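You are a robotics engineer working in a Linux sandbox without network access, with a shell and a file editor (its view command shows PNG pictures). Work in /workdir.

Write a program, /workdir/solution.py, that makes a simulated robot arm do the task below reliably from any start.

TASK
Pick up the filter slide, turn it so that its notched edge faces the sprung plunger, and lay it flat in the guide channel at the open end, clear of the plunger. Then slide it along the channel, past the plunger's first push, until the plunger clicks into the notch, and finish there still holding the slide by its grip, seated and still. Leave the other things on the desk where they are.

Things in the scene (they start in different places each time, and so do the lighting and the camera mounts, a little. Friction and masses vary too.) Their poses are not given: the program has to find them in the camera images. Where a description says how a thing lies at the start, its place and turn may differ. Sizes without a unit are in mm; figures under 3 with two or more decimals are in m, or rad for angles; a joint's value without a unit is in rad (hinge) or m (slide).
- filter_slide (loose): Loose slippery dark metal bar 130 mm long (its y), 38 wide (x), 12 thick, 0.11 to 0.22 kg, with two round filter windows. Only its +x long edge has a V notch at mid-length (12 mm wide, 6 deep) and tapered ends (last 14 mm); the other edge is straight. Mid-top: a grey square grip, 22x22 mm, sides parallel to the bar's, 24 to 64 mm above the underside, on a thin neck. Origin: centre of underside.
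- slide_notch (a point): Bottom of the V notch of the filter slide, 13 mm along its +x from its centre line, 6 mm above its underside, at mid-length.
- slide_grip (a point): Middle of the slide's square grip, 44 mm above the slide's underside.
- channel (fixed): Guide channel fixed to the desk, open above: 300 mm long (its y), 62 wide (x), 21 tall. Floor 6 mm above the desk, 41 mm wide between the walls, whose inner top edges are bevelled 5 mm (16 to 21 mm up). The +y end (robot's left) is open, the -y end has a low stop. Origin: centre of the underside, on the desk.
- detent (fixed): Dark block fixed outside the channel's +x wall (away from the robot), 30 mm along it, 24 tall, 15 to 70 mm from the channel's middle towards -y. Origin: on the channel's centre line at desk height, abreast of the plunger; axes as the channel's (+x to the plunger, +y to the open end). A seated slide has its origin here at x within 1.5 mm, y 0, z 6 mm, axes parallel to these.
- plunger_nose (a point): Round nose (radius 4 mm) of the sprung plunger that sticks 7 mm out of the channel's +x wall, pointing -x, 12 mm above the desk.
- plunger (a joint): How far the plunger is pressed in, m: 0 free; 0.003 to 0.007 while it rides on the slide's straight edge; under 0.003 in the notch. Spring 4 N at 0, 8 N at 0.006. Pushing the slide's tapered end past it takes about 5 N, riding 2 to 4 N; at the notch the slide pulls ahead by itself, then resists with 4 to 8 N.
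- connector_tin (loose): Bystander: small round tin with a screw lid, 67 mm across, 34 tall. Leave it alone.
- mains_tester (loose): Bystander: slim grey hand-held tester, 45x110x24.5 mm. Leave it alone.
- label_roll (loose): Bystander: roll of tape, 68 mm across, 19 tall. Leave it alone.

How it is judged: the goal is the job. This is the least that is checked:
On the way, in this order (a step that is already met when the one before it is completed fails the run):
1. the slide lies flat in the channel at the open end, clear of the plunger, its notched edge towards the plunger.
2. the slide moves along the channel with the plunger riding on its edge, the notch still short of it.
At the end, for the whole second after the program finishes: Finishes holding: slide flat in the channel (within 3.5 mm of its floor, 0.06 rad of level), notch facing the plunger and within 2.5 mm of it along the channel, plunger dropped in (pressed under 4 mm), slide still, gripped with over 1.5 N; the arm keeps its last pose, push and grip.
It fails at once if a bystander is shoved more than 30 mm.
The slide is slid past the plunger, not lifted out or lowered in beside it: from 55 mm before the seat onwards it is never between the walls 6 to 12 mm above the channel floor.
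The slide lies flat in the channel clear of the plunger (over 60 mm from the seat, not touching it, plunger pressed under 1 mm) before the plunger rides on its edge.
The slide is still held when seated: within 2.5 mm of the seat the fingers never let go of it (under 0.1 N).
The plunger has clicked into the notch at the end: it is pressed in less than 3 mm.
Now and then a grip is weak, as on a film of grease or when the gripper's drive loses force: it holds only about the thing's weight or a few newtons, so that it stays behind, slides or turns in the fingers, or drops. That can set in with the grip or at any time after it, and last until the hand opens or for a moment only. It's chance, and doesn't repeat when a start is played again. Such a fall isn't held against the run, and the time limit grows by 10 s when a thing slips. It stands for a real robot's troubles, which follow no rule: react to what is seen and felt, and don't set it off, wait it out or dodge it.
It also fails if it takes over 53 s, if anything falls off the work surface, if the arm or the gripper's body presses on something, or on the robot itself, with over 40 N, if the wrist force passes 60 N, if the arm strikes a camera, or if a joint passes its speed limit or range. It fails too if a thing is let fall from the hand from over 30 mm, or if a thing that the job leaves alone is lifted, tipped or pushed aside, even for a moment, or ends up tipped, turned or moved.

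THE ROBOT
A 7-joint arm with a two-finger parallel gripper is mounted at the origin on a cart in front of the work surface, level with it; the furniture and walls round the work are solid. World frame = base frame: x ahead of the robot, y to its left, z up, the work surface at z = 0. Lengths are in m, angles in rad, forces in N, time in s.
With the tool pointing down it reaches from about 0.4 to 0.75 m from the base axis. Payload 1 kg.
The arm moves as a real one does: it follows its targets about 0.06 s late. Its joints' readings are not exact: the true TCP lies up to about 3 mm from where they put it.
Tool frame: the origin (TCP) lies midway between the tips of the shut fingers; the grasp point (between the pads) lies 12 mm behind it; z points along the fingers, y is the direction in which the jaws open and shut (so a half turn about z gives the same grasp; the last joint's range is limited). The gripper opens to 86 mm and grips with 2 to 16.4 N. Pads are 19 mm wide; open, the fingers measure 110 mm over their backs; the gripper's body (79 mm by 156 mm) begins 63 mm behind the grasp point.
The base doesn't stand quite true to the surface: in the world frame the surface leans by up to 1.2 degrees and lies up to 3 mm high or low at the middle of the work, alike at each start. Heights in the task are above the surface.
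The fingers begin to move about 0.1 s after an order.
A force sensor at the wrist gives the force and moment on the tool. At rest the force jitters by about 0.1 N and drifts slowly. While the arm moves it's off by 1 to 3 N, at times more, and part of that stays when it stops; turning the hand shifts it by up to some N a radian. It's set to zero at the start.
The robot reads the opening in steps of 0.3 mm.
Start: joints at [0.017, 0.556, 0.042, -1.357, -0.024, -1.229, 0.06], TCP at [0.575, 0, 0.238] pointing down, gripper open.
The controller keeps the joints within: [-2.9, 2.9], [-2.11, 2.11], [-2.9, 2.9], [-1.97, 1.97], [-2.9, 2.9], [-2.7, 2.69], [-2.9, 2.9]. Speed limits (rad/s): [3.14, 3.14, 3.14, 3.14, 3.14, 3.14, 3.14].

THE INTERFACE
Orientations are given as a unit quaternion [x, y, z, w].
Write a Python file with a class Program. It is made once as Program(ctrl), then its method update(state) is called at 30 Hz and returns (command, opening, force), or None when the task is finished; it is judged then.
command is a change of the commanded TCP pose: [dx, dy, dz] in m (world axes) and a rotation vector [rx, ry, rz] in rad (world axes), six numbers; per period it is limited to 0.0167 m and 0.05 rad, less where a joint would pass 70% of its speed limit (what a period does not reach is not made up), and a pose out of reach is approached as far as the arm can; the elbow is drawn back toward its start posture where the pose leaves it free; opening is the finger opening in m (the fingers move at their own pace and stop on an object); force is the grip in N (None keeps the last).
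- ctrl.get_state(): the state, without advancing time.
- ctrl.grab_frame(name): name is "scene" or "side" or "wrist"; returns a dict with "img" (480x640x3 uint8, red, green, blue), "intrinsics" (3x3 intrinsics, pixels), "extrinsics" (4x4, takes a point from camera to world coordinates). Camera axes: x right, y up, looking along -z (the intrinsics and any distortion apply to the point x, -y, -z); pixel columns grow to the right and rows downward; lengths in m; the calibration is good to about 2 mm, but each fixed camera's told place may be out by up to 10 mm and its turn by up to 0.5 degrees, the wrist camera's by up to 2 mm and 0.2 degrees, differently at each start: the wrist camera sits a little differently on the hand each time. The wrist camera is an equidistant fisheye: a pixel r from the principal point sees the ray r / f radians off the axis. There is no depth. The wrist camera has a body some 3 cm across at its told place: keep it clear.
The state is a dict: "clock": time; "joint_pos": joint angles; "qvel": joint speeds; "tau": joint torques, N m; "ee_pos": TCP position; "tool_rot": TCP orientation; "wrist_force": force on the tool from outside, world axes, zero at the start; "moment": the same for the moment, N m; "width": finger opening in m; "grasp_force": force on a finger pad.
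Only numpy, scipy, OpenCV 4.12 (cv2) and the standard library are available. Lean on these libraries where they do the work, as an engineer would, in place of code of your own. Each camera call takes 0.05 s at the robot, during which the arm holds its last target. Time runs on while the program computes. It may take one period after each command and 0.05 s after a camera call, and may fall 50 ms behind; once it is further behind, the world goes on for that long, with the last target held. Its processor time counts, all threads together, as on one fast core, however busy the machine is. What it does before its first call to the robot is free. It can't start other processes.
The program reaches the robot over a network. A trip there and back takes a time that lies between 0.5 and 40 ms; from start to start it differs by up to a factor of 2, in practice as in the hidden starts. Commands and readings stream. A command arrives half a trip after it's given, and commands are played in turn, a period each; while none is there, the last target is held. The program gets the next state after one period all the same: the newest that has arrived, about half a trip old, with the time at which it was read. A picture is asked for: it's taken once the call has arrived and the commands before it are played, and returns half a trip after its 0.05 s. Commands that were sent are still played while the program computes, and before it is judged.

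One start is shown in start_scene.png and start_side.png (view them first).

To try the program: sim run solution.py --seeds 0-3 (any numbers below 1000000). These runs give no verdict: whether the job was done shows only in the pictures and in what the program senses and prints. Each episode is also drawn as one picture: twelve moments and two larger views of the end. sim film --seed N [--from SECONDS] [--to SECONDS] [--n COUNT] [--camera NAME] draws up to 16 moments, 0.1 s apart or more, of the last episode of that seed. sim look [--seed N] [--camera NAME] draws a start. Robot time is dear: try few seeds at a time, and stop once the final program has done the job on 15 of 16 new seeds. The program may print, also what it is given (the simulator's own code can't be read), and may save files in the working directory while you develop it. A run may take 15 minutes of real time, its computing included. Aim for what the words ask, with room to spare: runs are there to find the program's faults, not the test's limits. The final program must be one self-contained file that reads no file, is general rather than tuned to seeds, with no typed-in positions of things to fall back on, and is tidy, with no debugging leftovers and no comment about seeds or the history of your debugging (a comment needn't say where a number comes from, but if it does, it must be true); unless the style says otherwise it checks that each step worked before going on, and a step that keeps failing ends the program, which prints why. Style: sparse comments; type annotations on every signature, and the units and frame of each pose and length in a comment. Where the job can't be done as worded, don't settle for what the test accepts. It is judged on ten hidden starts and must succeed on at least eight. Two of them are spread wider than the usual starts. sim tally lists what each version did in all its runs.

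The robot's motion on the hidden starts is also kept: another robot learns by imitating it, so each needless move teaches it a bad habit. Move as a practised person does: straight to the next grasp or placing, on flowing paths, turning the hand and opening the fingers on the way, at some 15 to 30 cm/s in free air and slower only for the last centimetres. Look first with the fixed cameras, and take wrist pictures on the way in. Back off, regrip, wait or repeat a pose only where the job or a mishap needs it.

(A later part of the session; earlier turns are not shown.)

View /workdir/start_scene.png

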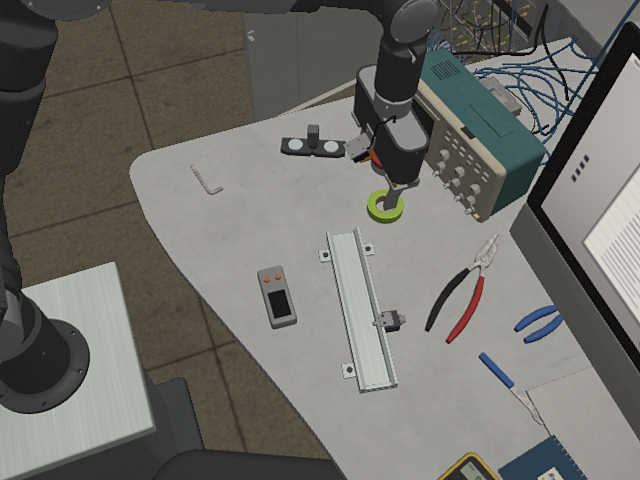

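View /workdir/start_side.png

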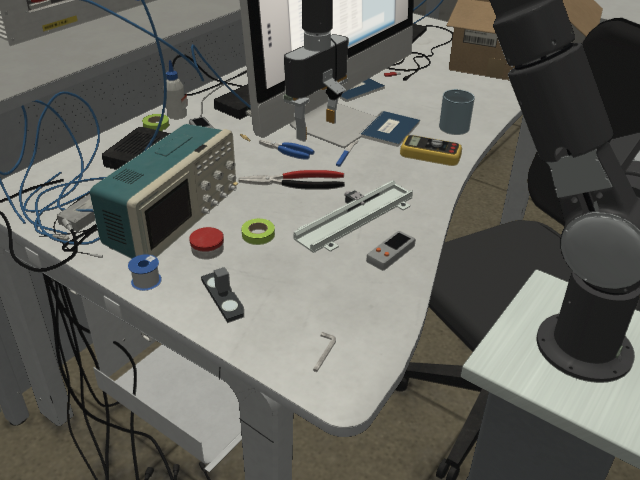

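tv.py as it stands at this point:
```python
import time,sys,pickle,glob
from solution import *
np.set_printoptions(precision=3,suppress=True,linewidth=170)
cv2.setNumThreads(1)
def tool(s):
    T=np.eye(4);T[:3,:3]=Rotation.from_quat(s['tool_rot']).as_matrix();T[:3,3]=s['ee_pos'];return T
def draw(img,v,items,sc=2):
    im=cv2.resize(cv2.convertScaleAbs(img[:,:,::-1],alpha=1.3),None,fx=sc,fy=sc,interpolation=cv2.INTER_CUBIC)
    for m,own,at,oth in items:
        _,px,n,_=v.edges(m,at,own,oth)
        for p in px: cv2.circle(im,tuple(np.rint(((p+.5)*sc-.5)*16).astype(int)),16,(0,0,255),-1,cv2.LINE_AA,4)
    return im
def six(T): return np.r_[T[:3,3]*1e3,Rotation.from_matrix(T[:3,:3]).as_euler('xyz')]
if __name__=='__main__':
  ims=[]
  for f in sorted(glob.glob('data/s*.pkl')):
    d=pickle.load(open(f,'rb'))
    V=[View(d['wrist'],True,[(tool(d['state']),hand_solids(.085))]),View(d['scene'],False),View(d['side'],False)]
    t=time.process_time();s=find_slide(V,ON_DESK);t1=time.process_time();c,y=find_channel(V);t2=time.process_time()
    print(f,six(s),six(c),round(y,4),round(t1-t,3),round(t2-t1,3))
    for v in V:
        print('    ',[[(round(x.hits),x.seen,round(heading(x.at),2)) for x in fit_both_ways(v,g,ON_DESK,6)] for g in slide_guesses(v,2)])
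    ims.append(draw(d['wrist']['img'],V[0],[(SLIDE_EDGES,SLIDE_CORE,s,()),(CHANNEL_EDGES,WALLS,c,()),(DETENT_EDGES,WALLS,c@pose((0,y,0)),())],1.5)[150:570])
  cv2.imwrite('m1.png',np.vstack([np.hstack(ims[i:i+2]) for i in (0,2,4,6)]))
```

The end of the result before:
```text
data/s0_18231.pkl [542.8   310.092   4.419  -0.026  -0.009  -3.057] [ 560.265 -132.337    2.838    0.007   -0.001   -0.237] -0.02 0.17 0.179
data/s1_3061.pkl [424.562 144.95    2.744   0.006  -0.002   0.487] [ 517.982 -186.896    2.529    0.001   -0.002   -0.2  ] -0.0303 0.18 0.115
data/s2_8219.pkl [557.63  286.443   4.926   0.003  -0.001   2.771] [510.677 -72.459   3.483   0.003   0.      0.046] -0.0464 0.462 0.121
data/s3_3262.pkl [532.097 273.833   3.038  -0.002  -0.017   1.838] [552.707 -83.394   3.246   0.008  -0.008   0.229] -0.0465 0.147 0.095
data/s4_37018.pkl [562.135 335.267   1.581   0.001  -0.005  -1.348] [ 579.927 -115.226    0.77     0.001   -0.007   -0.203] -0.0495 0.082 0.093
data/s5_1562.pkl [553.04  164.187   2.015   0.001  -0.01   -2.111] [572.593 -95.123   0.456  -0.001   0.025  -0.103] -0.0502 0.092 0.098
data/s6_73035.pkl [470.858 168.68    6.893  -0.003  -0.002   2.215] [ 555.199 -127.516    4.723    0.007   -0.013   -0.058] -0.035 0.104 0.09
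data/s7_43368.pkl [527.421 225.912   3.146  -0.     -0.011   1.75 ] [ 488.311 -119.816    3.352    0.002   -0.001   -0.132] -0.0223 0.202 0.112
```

```bash
cd /workdir; sim run try.py --seeds 0-2
```

```text
seed 0: ran (10.25 s, 0.11 s of it while the program computed)
  peaks (forces smoothed over 0.04 s; joint_speed as a share of its limit): {'wrist_N': 20.94, 'joint_speed': 0.5}
  printed:
    [0.13] 543_310 slide [542.8   310.092   4.419  -0.026  -0.009  -3.057] ch [ 560.265 -132.337    2.838    0.007   -0.001   -0.237] -20.0
    [3.52] k 1 hold True [1.  0.8 1.6] [ 0.    -0.002  0.   ] 57 68
    [5.97] k 1 hold True [0.9 0.7 2. ] [-0.011  0.002  0.003] 65 68
    [5.97]    ch [ 560.415 -133.154    3.096    0.006    0.      -0.236] -20.0 0 rel [ 0.722 78.596 55.531 -0.008  0.002 -0.017]
    [6.95] k 1 hold True [0.9 0.7 1.8] [-0.014  0.001  0.003] 66 68
    [6.95]    ch [ 560.247 -132.925    2.914    0.005    0.003   -0.235] -20.0 0 rel [-1.192 79.85   5.95   0.001  0.002 -0.   ]
    [8.87] k 1 hold True [0.4 0.8 2.1] [-0.013  0.004  0.004] 67 69
    [8.87]    ch [ 559.19  -133.165    2.528    0.005    0.004   -0.235] -20.0 34 rel [ -1.072 -20.126   6.767  -0.003   0.002  -0.002]
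    Seated, -0.1 mm from the plunger, gripped with 16.4 N.
seed 1: ran (9.34 s, 0.09 s of it while the program computed)
  peaks (forces smoothed over 0.04 s; joint_speed as a share of its limit): {'wrist_N': 26.36, 'joint_speed': 0.23}
  printed:
    [0.12] 532_274 slide [532.097 273.833   3.038  -0.002  -0.017   1.838] ch [552.707 -83.394   3.246   0.008  -0.008   0.229] -46.5
    [3.31] k -1 hold True [ 0.2  2.4 -0.3] [-0.007 -0.005  0.   ] 67 69
    [4.84] k -1 hold True [ 0.2  2.4 -0.2] [-0.004 -0.007 -0.001] 65 69
    [4.84]    ch [555.178 -82.578   2.048   0.01   -0.004   0.232] -47.1 35 rel [ 0.646 83.252 54.198 -0.005 -0.011  0.014]
    [5.83] k -1 hold True [0.2 2.5 0.1] [-0.007 -0.011  0.   ] 59 68
    [5.83]    ch [555.262 -82.391   2.077   0.012  -0.003   0.232] -47.0 22 rel [ 0.822 79.021  6.53  -0.007 -0.006  0.001]
    [7.97] k -1 hold True [ 0.3  2.7 -0.2] [-0.001 -0.014 -0.001] 63 68
    [7.97]    ch [554.323 -83.08    2.374   0.01   -0.      0.232] -46.5 34 rel [ -1.387 -46.971   5.994  -0.002   0.007  -0.001]
    Seated, -0.5 mm from the plunger, gripped with 16.4 N.
seed 2: ran (8.22 s, 0.2 s of it while the program computed)
  peaks (forces smoothed over 0.04 s; joint_speed as a share of its limit): {'wrist_N': 39.16, 'joint_speed': 0.32}
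  printed:
    [0.12] 425_145 slide [424.591 144.942   2.787   0.006  -0.002   0.487] ch [ 517.982 -186.896    2.529    0.001   -0.002   -0.2  ] -30.3
    [3.23] k 0 hold True [ 0.6  1.2 -0.1] [ 0.005 -0.009  0.   ] 77 90
    [4.53] k 0 hold True [ 0.6  1.2 -0.2] [ 0.005 -0.011  0.   ] 78 90
    [4.53]    ch [ 516.872 -185.632    1.532    0.001   -0.002   -0.2  ] -30.1 34 rel [-0.473 77.794 51.153 -0.003 -0.006  0.003]
    [5.57] k 0 hold True [ 0.8  1.2 -0.3] [ 0.005 -0.01  -0.   ] 55 67
    [5.57]    ch [ 516.995 -185.05     1.79     0.003   -0.001   -0.198] -30.0 33 rel [ 0.819 79.03   5.425 -0.003 -0.002 -0.002]
    6.5 s: the hand has run into something
    6.6 s: the hand has run into something
    6.6 s: the hand has run into something
    6.6 s: the hand has run into something
    6.7 s: the hand has run into something
    Giving up: the job failed 5 times.
seed 0 drawn, picture: /workdir/pics/film_12_0.png
seed 1 drawn, picture: /workdir/pics/film_12_1.png
seed 2 drawn, picture: /workdir/pics/film_12_2.png
3 run
```

```bash
cd /workdir; cat > lg.py <<'E'
from tv import *
d=pickle.load(open(f'runs/{sys.argv[1]}.pkl','rb'));C=d['channel'];a,b=float(sys.argv[2]),float(sys.argv[3]);st=int(sys.argv[4]) if len(sys.argv)>4 else 2
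for s,q,o in d['log'][::st]:
    if a<=s['clock']<=b:
        I=np.linalg.inv(C);print(f"{s['clock']:.2f}",(apply(I,q[:3])*1e3).round(1),((s['ee_pos']-q[:3])@C[:3,:3]*1e3).round(1),(s['wrist_force']@C[:3,:3]).round(1),(s['moment']@C[:3,:3]).round(2),round(s['width']*1e3,1),round(s['grasp_force'],1))
E
python3 lg.py 425_145 4.5 7 1; echo; python3 lg.py 532_274 5.2 8.1 2;echo;  python3 lg.py 543_310 6.4 9 2
```

View /workdir/pics/film_12_2.png

```text
4.50 [ 1.4 78.  77.8] [-3.6  2.   3.1] [-1.   0.   0.4] [-0.07 -0.05 -0.  ] 21.8 16.4
4.53 [ 1.8 77.5 77.1] [-2.4 -0.1  3.7] [-0.5 -1.1 -0.1] [-0.07 -0.04 -0.  ] 21.8 16.4
4.63 [ 1.9 77.3 76.1] [-1.  -3.5  3.7] [ 0.6 -1.3 -0.6] [-0.1  -0.05  0.01] 21.8 16.4
4.67 [ 1.8 77.4 74.7] [-1.4 -2.7  4.7] [-0.  -1.  -0.2] [-0.08  0.05  0.01] 21.8 16.4
4.70 [ 1.7 77.5 73. ] [-1.2 -1.3  6. ] [-0.2 -0.8  0.2] [0.   0.07 0.01] 21.8 16.4
4.73 [ 1.5 77.6 70.9] [-0.3  0.1  7.3] [1.1 0.3 0.5] [ 0.04 -0.02  0.  ] 21.8 16.4
4.77 [ 1.3 77.8 68.5] [0.7 0.7 8.4] [ 1.   0.5 -0.8] [ 0.04 -0.04  0.01] 21.8 16.4
4.80 [ 1.1 78.  65.8] [1.5 0.6 9.4] [ 0.2  0.3 -0.9] [0.01 0.03 0.01] 21.8 16.4
4.83 [ 0.9 78.1 63.1] [ 2.7  0.3 10.4] [ 0.5  0.2 -0.3] [-0.01 -0.    0.  ] 21.8 16.4
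4.87 [ 0.8 78.2 60.2] [ 3.9  0.  11.2] [ 1.2 -0.5 -0.3] [-0.03 -0.09  0.01] 21.8 16.4
4.90 [ 0.7 78.3 57.3] [ 3.9 -0.  11.4] [ 0.9 -0.9 -0.4] [-0.04 -0.08 -0.  ] 21.8 16.4
4.93 [ 0.7 78.3 54.5] [ 3.1  0.2 10.9] [-0.3 -0.6 -0.8] [-0.02 -0.02  0.01] 21.8 16.4
4.97 [ 0.7 78.3 51.9] [ 2.   0.5 10. ] [-0.8 -0.9 -1. ] [-0.    0.03  0.  ] 21.8 16.4
5.00 [ 0.7 78.3 49.4] [1.1 0.8 9. ] [-0.6 -0.5 -3. ] [0.02 0.   0.  ] 21.8 16.4
5.03 [ 0.7 78.3 47.1] [0.7 0.8 8. ] [-0.6 -0.3 -2.1] [0.   0.02 0.01] 21.8 16.4
5.07 [ 0.7 78.3 45. ] [0.5 0.7 7.1] [ 0.  -0.4 -1.6] [ 0.   -0.01 -0.01] 21.8 16.4
5.10 [ 0.7 78.3 43.2] [0.4 0.5 6.4] [ 0.9 -0.9 -2.1] [ 0.   -0.01 -0.01] 21.8 16.4
5.13 [ 0.7 78.3 41.5] [0.3 0.2 5.8] [ 0.  -1.1 -1.2] [-0.02 -0.03 -0.01] 21.8 16.4
5.17 [ 0.7 78.3 40.1] [ 0.3 -0.   5.1] [ 0.  -0.8 -1.3] [-0.03 -0.01  0.01] 21.8 16.4
5.20 [ 0.7 78.3 38.8] [ 0.2 -0.1  4.5] [ 0.2 -0.5 -1.6] [-0.03  0.   -0.01] 21.8 16.4
5.23 [ 0.7 78.3 37.8] [ 0.1 -0.1  3.9] [ 0.1 -0.3 -1.3] [-0.01 -0.    0.01] 21.8 16.4
5.27 [ 0.7 78.3 36.9] [ 0.1 -0.1  3.3] [ 0.4 -0.4 -0.9] [-0.01 -0.02  0.  ] 21.8 16.4
5.30 [ 0.7 78.3 36.1] [ 0.1 -0.   2.9] [-0.1 -0.1 -1.4] [-0.01  0.   -0.  ] 21.8 16.4
5.33 [ 0.7 78.3 35.5] [ 0.1 -0.   2.5] [ 0.1 -0.3 -1.2] [ 0.01 -0.01 -0.  ] 21.8 16.4
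5.37 [ 0.7 78.3 34.9] [ 0.1 -0.1  2.2] [-0.3 -0.  -1. ] [-0.02 -0.03  0.  ] 21.8 16.4
5.40 [ 0.7 78.3 34.5] [ 0.1 -0.1  2. ] [-0.3  0.1 -0.7] [-0.01 -0.01  0.  ] 21.8 16.4
5.43 [ 0.7 78.3 34.2] [ 0.2 -0.1  1.8] [-0.2 -0.1 -0.5] [-0.02 -0.03 -0.01] 21.8 16.4
5.47 [ 0.7 78.3 33.9] [ 0.1 -0.   1.7] [-1.   0.5  3.6] [-0.08  0.02 -0.02] 21.8 16.4
5.50 [ 0.7 78.3 33.8] [ 0.7 -0.1  1.9] [-0.3 -0.5  0.5] [-0.07 -0.03  0.  ] 21.8 16.4
5.53 [ 0.7 78.3 33.8] [ 0.8 -0.2  1.8] [-1.2  0.5  4.9] [-0.05  0.11 -0.03] 21.8 16.4
5.57 [ 0.7 78.2 33.8] [ 0.9 -0.2  1.8] [-0.9  0.4  4.7] [-0.06  0.08 -0.02] 21.8 16.4
5.67 [ 0.7 78.1 33.8] [ 0.9 -0.1  1.8] [-1.4  0.7  7.5] [-0.    0.2  -0.01] 21.8 16.4
5.70 [ 0.7 77.9 33.8] [0.9 0.2 1.8] [-1.5  0.5  8.2] [-0.02  0.21 -0.03] 21.8 16.4
5.73 [ 0.7 77.3 33.8] [0.9 0.7 1.8] [-1.6  0.6  9. ] [-0.    0.23 -0.04] 21.8 16.4
5.77 [ 0.7 76.5 33.8] [0.9 1.5 1.8] [-1.8  0.9 10.4] [ 0.08  0.27 -0.03] 21.8 16.4
5.80 [ 0.7 75.3 33.8] [0.9 2.7 1.7] [-2.1  1.5 11.6] [ 0.14  0.31 -0.06] 21.8 16.4
5.83 [ 0.7 73.7 33.9] [1.  4.2 1.7] [-2.2  2.  12.7] [ 0.17  0.32 -0.04] 21.8 16.4
5.87 [ 0.6 71.7 33.9] [1.3 6.  1.6] [-1.9  1.7 14.6] [ 0.28  0.29 -0.02] 21.8 16.4
5.90 [ 0.6 69.3 34. ] [1.7 7.8 1.5] [-0.7  2.7 14.7] [0.45 0.46 0.  ] 21.8 16.4
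5.93 [ 0.6 66.5 34. ] [ 1.7 10.1  1.4] [-2.8  3.8 16.4] [0.61 0.41 0.02] 21.8 16.4
5.97 [ 0.6 63.4 34.1] [ 1.6 12.3  1.3] [-3.3  5.1 16.8] [ 0.63  0.47 -0.  ] 21.8 16.4
6.00 [ 0.6 59.9 34.2] [ 1.7 14.2  1.2] [-3.2  5.6 19.3] [ 0.79  0.56 -0.03] 21.8 16.4
6.03 [ 0.6 56.1 34.3] [ 1.7 15.5  1.1] [-4.1  6.3 21.4] [ 0.86  0.62 -0.02] 21.8 16.4
6.07 [ 0.6 52.2 34.4] [ 1.6 16.3  1. ] [-4.5  5.9 21.7] [ 0.86  0.67 -0.03] 21.8 16.4
6.10 [ 0.5 48.3 34.5] [ 1.7 16.6  0.9] [-4.   5.9 19.9] [ 0.83  0.65 -0.02] 21.8 16.4
6.13 [ 0.5 44.3 34.6] [ 1.6 16.5  0.8] [-3.5  4.9 19.3] [0.79 0.59 0.  ] 21.8 16.4
6.17 [ 0.5 40.3 34.7] [ 1.6 16.2  0.7] [-3.3  5.  19.3] [ 0.78  0.56 -0.  ] 21.8 16.4
6.20 [ 0.5 36.3 34.8] [ 1.7 15.7  0.5] [-2.6  5.3 18.1] [0.77 0.54 0.  ] 21.8 16.4
6.23 [ 0.5 32.3 34.9] [ 1.6 15.4  0.4] [-2.7  4.4 18.3] [0.77 0.5  0.02] 21.8 16.4
6.27 [ 0.5 28.3 35. ] [ 1.6 15.1  0.3] [-2.3  2.9 18. ] [0.77 0.49 0.02] 21.8 16.4
6.30 [ 0.5 24.3 35.1] [ 1.6 15.   0.2] [-1.4  4.3 17.9] [0.76 0.43 0.03] 21.8 16.4
6.33 [ 0.4 20.3 35.2] [ 1.4 15.2  0. ] [-2.5  6.4 19.2] [ 1.11  0.47 -0.06] 21.8 16.4
6.37 [ 0.4 16.3 35.3] [ 0.9 16.8 -0.1] [-3.   9.7 19.8] [ 1.46  0.49 -0.19] 21.8 16.4
6.40 [ 0.4 12.3 35.4] [ 0.3 18.5 -0.3] [-3.5  8.7 21.6] [ 1.55  0.57 -0.17] 21.8 16.4
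6.43 [ 0.4  8.3 35.5] [-0.1 20.3 -0.4] [-3.1 10.6 23.1] [ 1.8   0.63 -0.18] 22.1 16.4
6.47 [ 0.4  4.3 35.6] [-0.6 21.8 -0.5] [-3.8 12.4 23.4] [ 2.01  0.65 -0.16] 22.1 16.4
6.50 [ 0.4  0.3 35.7] [-0.7 23.1 -0.7] [-2.7 15.7 22.2] [3.19 0.37 0.14] 22.1 16.3
6.53 [ 0.3 -3.5 35.8] [-0.7 26.8 -0.9] [-2.6 20.1 26.8] [ 3.86  0.64 -0.02] 22.1 16.2
6.57 [ 0.3 -7.3 35.9] [-0.8 30.4 -1.1] [-3.8 19.7 26.4] [ 3.61  0.8  -0.06] 22.1 16.3
6.60 [  0.3 -10.9  36. ] [-0.8 33.8 -1.2] [-4.6 21.7 26.9] [ 4.19  0.84 -0.04] 22.1 16.2
6.63 [  0.3 -14.5  36.1] [-0.9 36.9 -1.4] [-4.9 26.6 29. ] [5.26 0.87 0.01] 22.4 16.0
6.67 [  0.3 -18.1  36.2] [-0.9 39.7 -1.6] [-5.4 28.6 27.5] [ 4.89  0.99 -0.04] 22.4 15.9
6.70 [  0.3 -21.1  36.3] [-1.4 33.2 -1.8] [-4.  10.4 15.8] [ 1.64  1.03 -0.19] 22.1 16.2
6.73 [  0.3 -23.4  36.3] [-1.7 25.5 -1.9] [-0.6 10.8 12.5] [ 1.7   0.61 -0.14] 22.1 16.2
6.77 [  0.3 -24.7  36.4] [-1.8 15.6 -2. ] [1.7 5.  9.5] [ 1.28  0.1  -0.01] 22.1 16.1
6.80 [  0.3 -25.2  36.4] [-1.9  8.8 -1.9] [2.6 3.5 3.3] [ 0.99 -0.17  0.05] 21.8 16.3
6.83 [  0.3 -25.3  36.4] [-1.9  5.9 -1.9] [1.9 2.9 3. ] [ 0.91 -0.19  0.08] 21.8 16.3
6.87 [  0.3 -25.3  36.4] [-1.9  4.9 -1.9] [1.4 1.3 1.5] [ 0.43 -0.16  0.02] 21.8 16.3
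6.90 [  0.3 -25.3  36.4] [-1.9  4.5 -1.9] [1.  2.4 1.2] [ 0.62 -0.17  0.02] 21.8 16.3

5.20 [-1.7 80.3 57.3] [ 0.4 -0.  10.6] [-2.   0.8 -1.2] [-0.02  0.03 -0.02] 21.8 16.4
5.27 [-1.6 80.2 51.9] [0.7 0.2 9.3] [-1.2  0.7 -2.4] [-0.01 -0.01 -0.04] 21.8 16.4
5.33 [-1.6 80.2 47.1] [0.5 0.1 7.8] [-2.2  0.4 -1.6] [-0.03  0.02 -0.04] 21.8 16.4
5.40 [-1.6 80.1 43.2] [-0.1 -0.   6.2] [-2.1  0.  -2. ] [-0.03  0.02 -0.03] 21.8 16.4
5.47 [-1.6 80.1 40.1] [-0.3 -0.1  4.9] [-1.9  0.5 -1.7] [-0.03  0.01 -0.04] 21.8 16.4
5.53 [-1.6 80.1 37.8] [-0.2 -0.1  3.8] [-1.2  0.6 -1.4] [-0.02  0.02 -0.02] 21.8 16.4
5.60 [-1.6 80.1 36.2] [-0.1 -0.1  2.8] [-2.   1.1 -1.9] [-0.02  0.03 -0.04] 21.8 16.4
5.67 [-1.6 80.1 35. ] [-0.  -0.1  2.2] [-1.9  0.3 -1.7] [-0.04  0.01 -0.03] 21.8 16.4
5.73 [-1.6 80.1 34.2] [ 0.  -0.1  2. ] [-2.9  1.6  3.3] [-0.03  0.08 -0.05] 21.8 16.4
5.80 [-1.6 80.1 33.9] [ 0.7 -0.5  2.3] [-2.8  1.3  4.7] [ 0.03  0.19 -0.04] 21.8 16.4
5.93 [-1.6 80.  33.8] [ 0.9 -0.6  2.3] [-3.8  2.3 11.7] [ 0.22  0.27 -0.02] 21.8 16.4
6.00 [-1.6 79.2 33.8] [1.  0.2 2.3] [-4.7  2.3 13.5] [ 0.23  0.35 -0.05] 21.8 16.4
6.07 [-1.6 77.2 33.9] [1.  2.1 2.2] [-4.5  3.4 16.8] [ 0.43  0.38 -0.03] 21.8 16.4
6.13 [-1.6 73.6 33.9] [1.4 5.2 2.1] [-4.2  4.9 19.5] [ 0.6   0.4  -0.02] 21.8 16.4
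6.20 [-1.7 68.4 34. ] [1.6 9.7 2. ] [-4.8  7.7 23.3] [ 0.98  0.5  -0.11] 21.8 16.4
6.27 [-1.7 61.7 34.1] [ 1.7 13.4  1.9] [-3.9  8.3 26. ] [ 1.17  0.45 -0.11] 21.8 16.4
6.33 [-1.7 54.1 34.2] [ 1.7 14.9  1.8] [-3.3  7.  22.8] [ 1.01  0.37 -0.1 ] 21.8 16.4
6.40 [-1.7 46.1 34.3] [ 1.6 14.6  1.7] [-1.5  6.  17.7] [ 0.69  0.24 -0.05] 21.8 16.4
6.47 [-1.8 38.1 34.4] [ 1.  13.6  1.6] [-1.1  2.9  9.9] [ 0.42  0.11 -0.07] 21.8 16.4
6.53 [-1.8 30.1 34.5] [-0.1 13.1  1.5] [-1.5  2.9  8.5] [ 0.33  0.11 -0.05] 21.8 16.4
6.60 [-1.8 22.1 34.6] [-0.4 12.8  1.4] [-1.8  2.7  7.4] [ 0.29  0.07 -0.02] 21.8 16.4
6.67 [-1.8 14.1 34.8] [-0.4 12.9  1.3] [-2.3  2.3  8.2] [ 0.24  0.03 -0.03] 21.8 16.4
6.73 [-1.9  6.1 34.9] [-0.4 12.9  1.2] [-2.2  1.4  8. ] [ 0.2   0.01 -0.02] 21.8 16.4
6.80 [-1.9 -1.9 35. ] [-1.6 14.6  1.1] [-3.6  7.3  9.1] [ 1.06 -0.07  0.04] 21.8 16.4
6.87 [-1.9 -9.9 35.1] [-1.6 19.2  0.9] [-3.3 10.1 13.1] [ 1.48  0.35 -0.08] 21.8 16.4
6.93 [ -1.9 -17.7  35.2] [-1.6 23.7  0.8] [-4.8 16.  16.3] [ 2.54  0.38 -0.08] 21.8 16.4
7.00 [ -2.  -24.8  35.3] [-1.7 21.2  0.7] [-5.1  8.8 13. ] [ 1.5   0.51 -0.15] 21.8 16.4
7.07 [ -2.  -30.7  35.4] [-1.8 15.3  0.6] [-3.1  5.6 10.3] [1.34 0.12 0.01] 21.8 16.4
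7.13 [ -2.  -35.4  35.5] [-1.9 12.9  0.5] [-3.6  7.5 10.8] [1.3  0.16 0.01] 21.8 16.4
7.20 [ -2.  -38.9  35.5] [-1.9 11.7  0.5] [-4.   7.4 10.2] [ 1.28  0.22 -0.01] 21.8 16.4
7.27 [ -2.  -41.3  35.5] [-1.9  9.7  0.5] [-3.6  6.  10. ] [1.26 0.18 0.01] 21.8 16.4
7.33 [ -2.  -43.1  35.5] [-2.   8.   0.5] [-3.7  6.  10.1] [1.16 0.16 0.01] 21.8 16.4
7.40 [ -2.  -44.6  35.5] [-1.9  7.1  0.5] [-3.4  5.4  9.7] [1.12 0.17 0.02] 21.8 16.4
7.47 [ -2.  -45.7  35.5] [-2.   6.6  0.5] [-3.4  5.5  9.8] [1.08 0.17 0.02] 21.8 16.4
7.53 [ -2.  -46.4  35.5] [-2.   5.4  0.5] [-3.5  4.9  8.9] [0.96 0.17 0.01] 21.8 16.4
7.60 [ -2.  -46.7  35.5] [-2.   2.3  0.6] [-3.  -0.1  4.4] [-0.09  0.22 -0.06] 21.8 16.4
7.67 [ -2.  -46.8  35.5] [-2.  -0.6  0.5] [-0.6  0.9  5.4] [ 0.41 -0.32  0.04] 21.8 16.4
7.73 [ -2.  -46.8  35.5] [-1.9 -0.5  0.5] [-2.  -0.7  6.3] [-0.04  0.02 -0.03] 21.8 16.4
7.80 [ -2.  -46.8  35.5] [-1.9 -0.5  0.5] [-2.1  0.8  7.6] [0.22 0.01 0.01] 21.8 16.4
7.87 [ -2.  -46.8  35.5] [-1.9 -0.5  0.5] [-2.6  0.6  8.6] [ 0.18  0.14 -0.01] 21.8 16.4
7.93 [ -2.  -46.8  35.5] [-1.9 -0.5  0.5] [-2.9  1.1  9.9] [0.3  0.17 0.01] 21.8 16.4

6.42 [ 1.8 81.2 51.3] [ 4.2  0.3 12.5] [-2.7 -1.8 -1.3] [-0.04  0.03  0.04] 21.8 16.4
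6.48 [ 1.8 81.2 46.3] [ 2.7 -0.  10.6] [-3.  -2.7 -1.2] [-0.06  0.12  0.02] 21.8 16.4
6.55 [ 1.8 81.2 42.2] [ 1.1 -0.1  7.9] [-3.4 -3.1 -2. ] [-0.08  0.14  0.01] 21.8 16.4
6.62 [ 1.8 81.2 39. ] [0.6 0.2 5.9] [-2.6 -1.8 -1.5] [-0.07  0.11  0.03] 21.8 16.4
6.68 [ 1.8 81.2 36.7] [0.3 0.5 4.3] [-1.4 -1.7 -1.1] [-0.06  0.09  0.03] 21.8 16.4
6.75 [ 1.8 81.2 35. ] [-0.7  0.3  2.8] [-2.4 -2.1 -1.4] [-0.06  0.11  0.04] 21.8 16.4
6.82 [ 1.8 81.2 33.8] [-1.5  0.2  1.6] [-2.3 -2.2 -1.7] [-0.07  0.1   0.03] 21.8 16.4
6.88 [ 1.8 81.2 33. ] [-1.7  0.   1.3] [-2.6 -1.7  1.3] [-0.01  0.22  0.04] 21.8 16.4
6.95 [ 1.8 81.2 32.7] [-1.5  0.1  1.6] [-3.3 -1.7  6.5] [0.06 0.44 0.04] 21.8 16.4
7.10 [ 1.8 80.8 32.7] [-1.   0.4  1.6] [-4.  -1.1  7.1] [0.14 0.57 0.04] 21.8 16.4
7.17 [ 1.8 79.5 32.7] [-0.8  1.7  1.6] [-3.6 -1.4  6.5] [0.08 0.47 0.01] 21.8 16.4
7.23 [ 1.8 76.7 32.8] [-0.8  4.4  1.5] [-3.6 -0.7  6.5] [ 0.17  0.47 -0.01] 21.8 16.4
7.30 [ 1.8 72.3 32.9] [-0.4  8.4  1.5] [-3.  -0.6  5.6] [0.18 0.35 0.  ] 21.8 16.4
7.37 [ 1.7 66.3 33. ] [ 0.2 11.9  1.4] [-2.  -0.3  4.8] [0.15 0.19 0.02] 21.8 16.4
7.43 [ 1.7 59.1 33.2] [ 0.1 15.5  1.2] [-2.4 -0.3  4.6] [0.15 0.17 0.01] 21.8 16.4
7.50 [ 1.6 51.2 33.3] [ 0.2 18.3  1. ] [-2.5  0.6  5.6] [ 0.21  0.21 -0.01] 21.8 16.4
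7.57 [ 1.6 43.2 33.5] [ 0.7 18.1  0.8] [-2.1  0.1  4.6] [0.18 0.21 0.  ] 21.8 16.4
7.63 [ 1.5 35.2 33.6] [ 1.  16.7  0.6] [-2.7 -0.9  4.7] [0.18 0.21 0.01] 21.8 16.4
7.70 [ 1.4 27.2 33.8] [-0.2 17.5  0.3] [-4.8  2.6  7.7] [ 0.71  0.75 -0.11] 21.8 16.4
7.77 [ 1.4 19.2 34. ] [-1.3 21.2  0. ] [-6.2  5.  10.7] [ 1.02  1.12 -0.14] 21.8 16.5
7.83 [ 1.3 11.3 34.1] [-1.4 24.2 -0.1] [-5.4  4.3 12. ] [ 1.61  1.19 -0.07] 21.8 16.3
7.90 [ 1.3  4.1 34.3] [-1.2 30.6 -0.4] [-7.  13.7 13.5] [ 2.6   1.18 -0.02] 21.8 16.4
7.97 [ 1.2 -1.9 34.4] [-1.3 33.9 -0.6] [-6.7 11.9 12.6] [ 1.8   1.12 -0.22] 21.8 16.5
8.03 [ 1.2 -6.8 34.5] [-1.5 22.8 -0.7] [-5.   4.   8.1] [ 1.31  0.71 -0.16] 21.8 16.4
8.10 [  1.2 -10.5  34.5] [-1.6 11.7 -0.8] [-3.   1.   3.8] [ 0.9   0.34 -0.01] 21.8 16.4
8.17 [  1.2 -13.1  34.6] [-1.7 10.1 -0.8] [-3.   0.7  0.5] [ 0.64  0.22 -0.04] 21.8 16.4
8.23 [  1.2 -14.9  34.6] [-1.7  9.9 -0.7] [-3.1  1.8 -0.1] [ 0.76  0.25 -0.07] 21.8 16.4
8.30 [  1.2 -16.4  34.6] [-1.7  7.5 -0.8] [-2.8  1.6 -0.4] [ 0.81  0.34 -0.04] 21.8 16.4
8.37 [  1.2 -17.5  34.6] [-1.8  5.1 -0.7] [-3.5  1.2 -1. ] [ 0.76  0.36 -0.  ] 21.8 16.4
8.43 [  1.2 -18.2  34.6] [-1.8  1.2 -0.2] [-5.  -4.   2.5] [-0.28  0.52  0.  ] 21.8 16.4
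8.50 [  1.2 -18.5  34.6] [-1.8 -1.6  0.1] [-4.7  0.1 -0.7] [0.54 0.46 0.15] 21.8 16.4
8.57 [  1.2 -18.6  34.6] [-1.3 -0.6 -0.4] [-2.6 -0.1 -2.1] [0.17 0.4  0.05] 21.8 16.4
8.63 [  1.2 -18.6  34.6] [-1.5 -1.1 -0.2] [-4.4  1.  -1.3] [0.71 0.6  0.08] 21.8 16.4
8.70 [  1.2 -18.6  34.6] [-1.8 -1.6 -0.4] [-4.6  0.6 -1.5] [0.53 0.63 0.19] 21.8 16.4
8.77 [  1.2 -18.6  34.6] [-1.8 -1.5 -0.4] [-4.4  0.8 -2. ] [0.53 0.63 0.16] 21.8 16.4
8.83 [  1.2 -18.6  34.6] [-1.6 -1.2 -0.3] [-5.   0.8 -1.9] [0.51 0.65 0.09] 21.8 16.4
```

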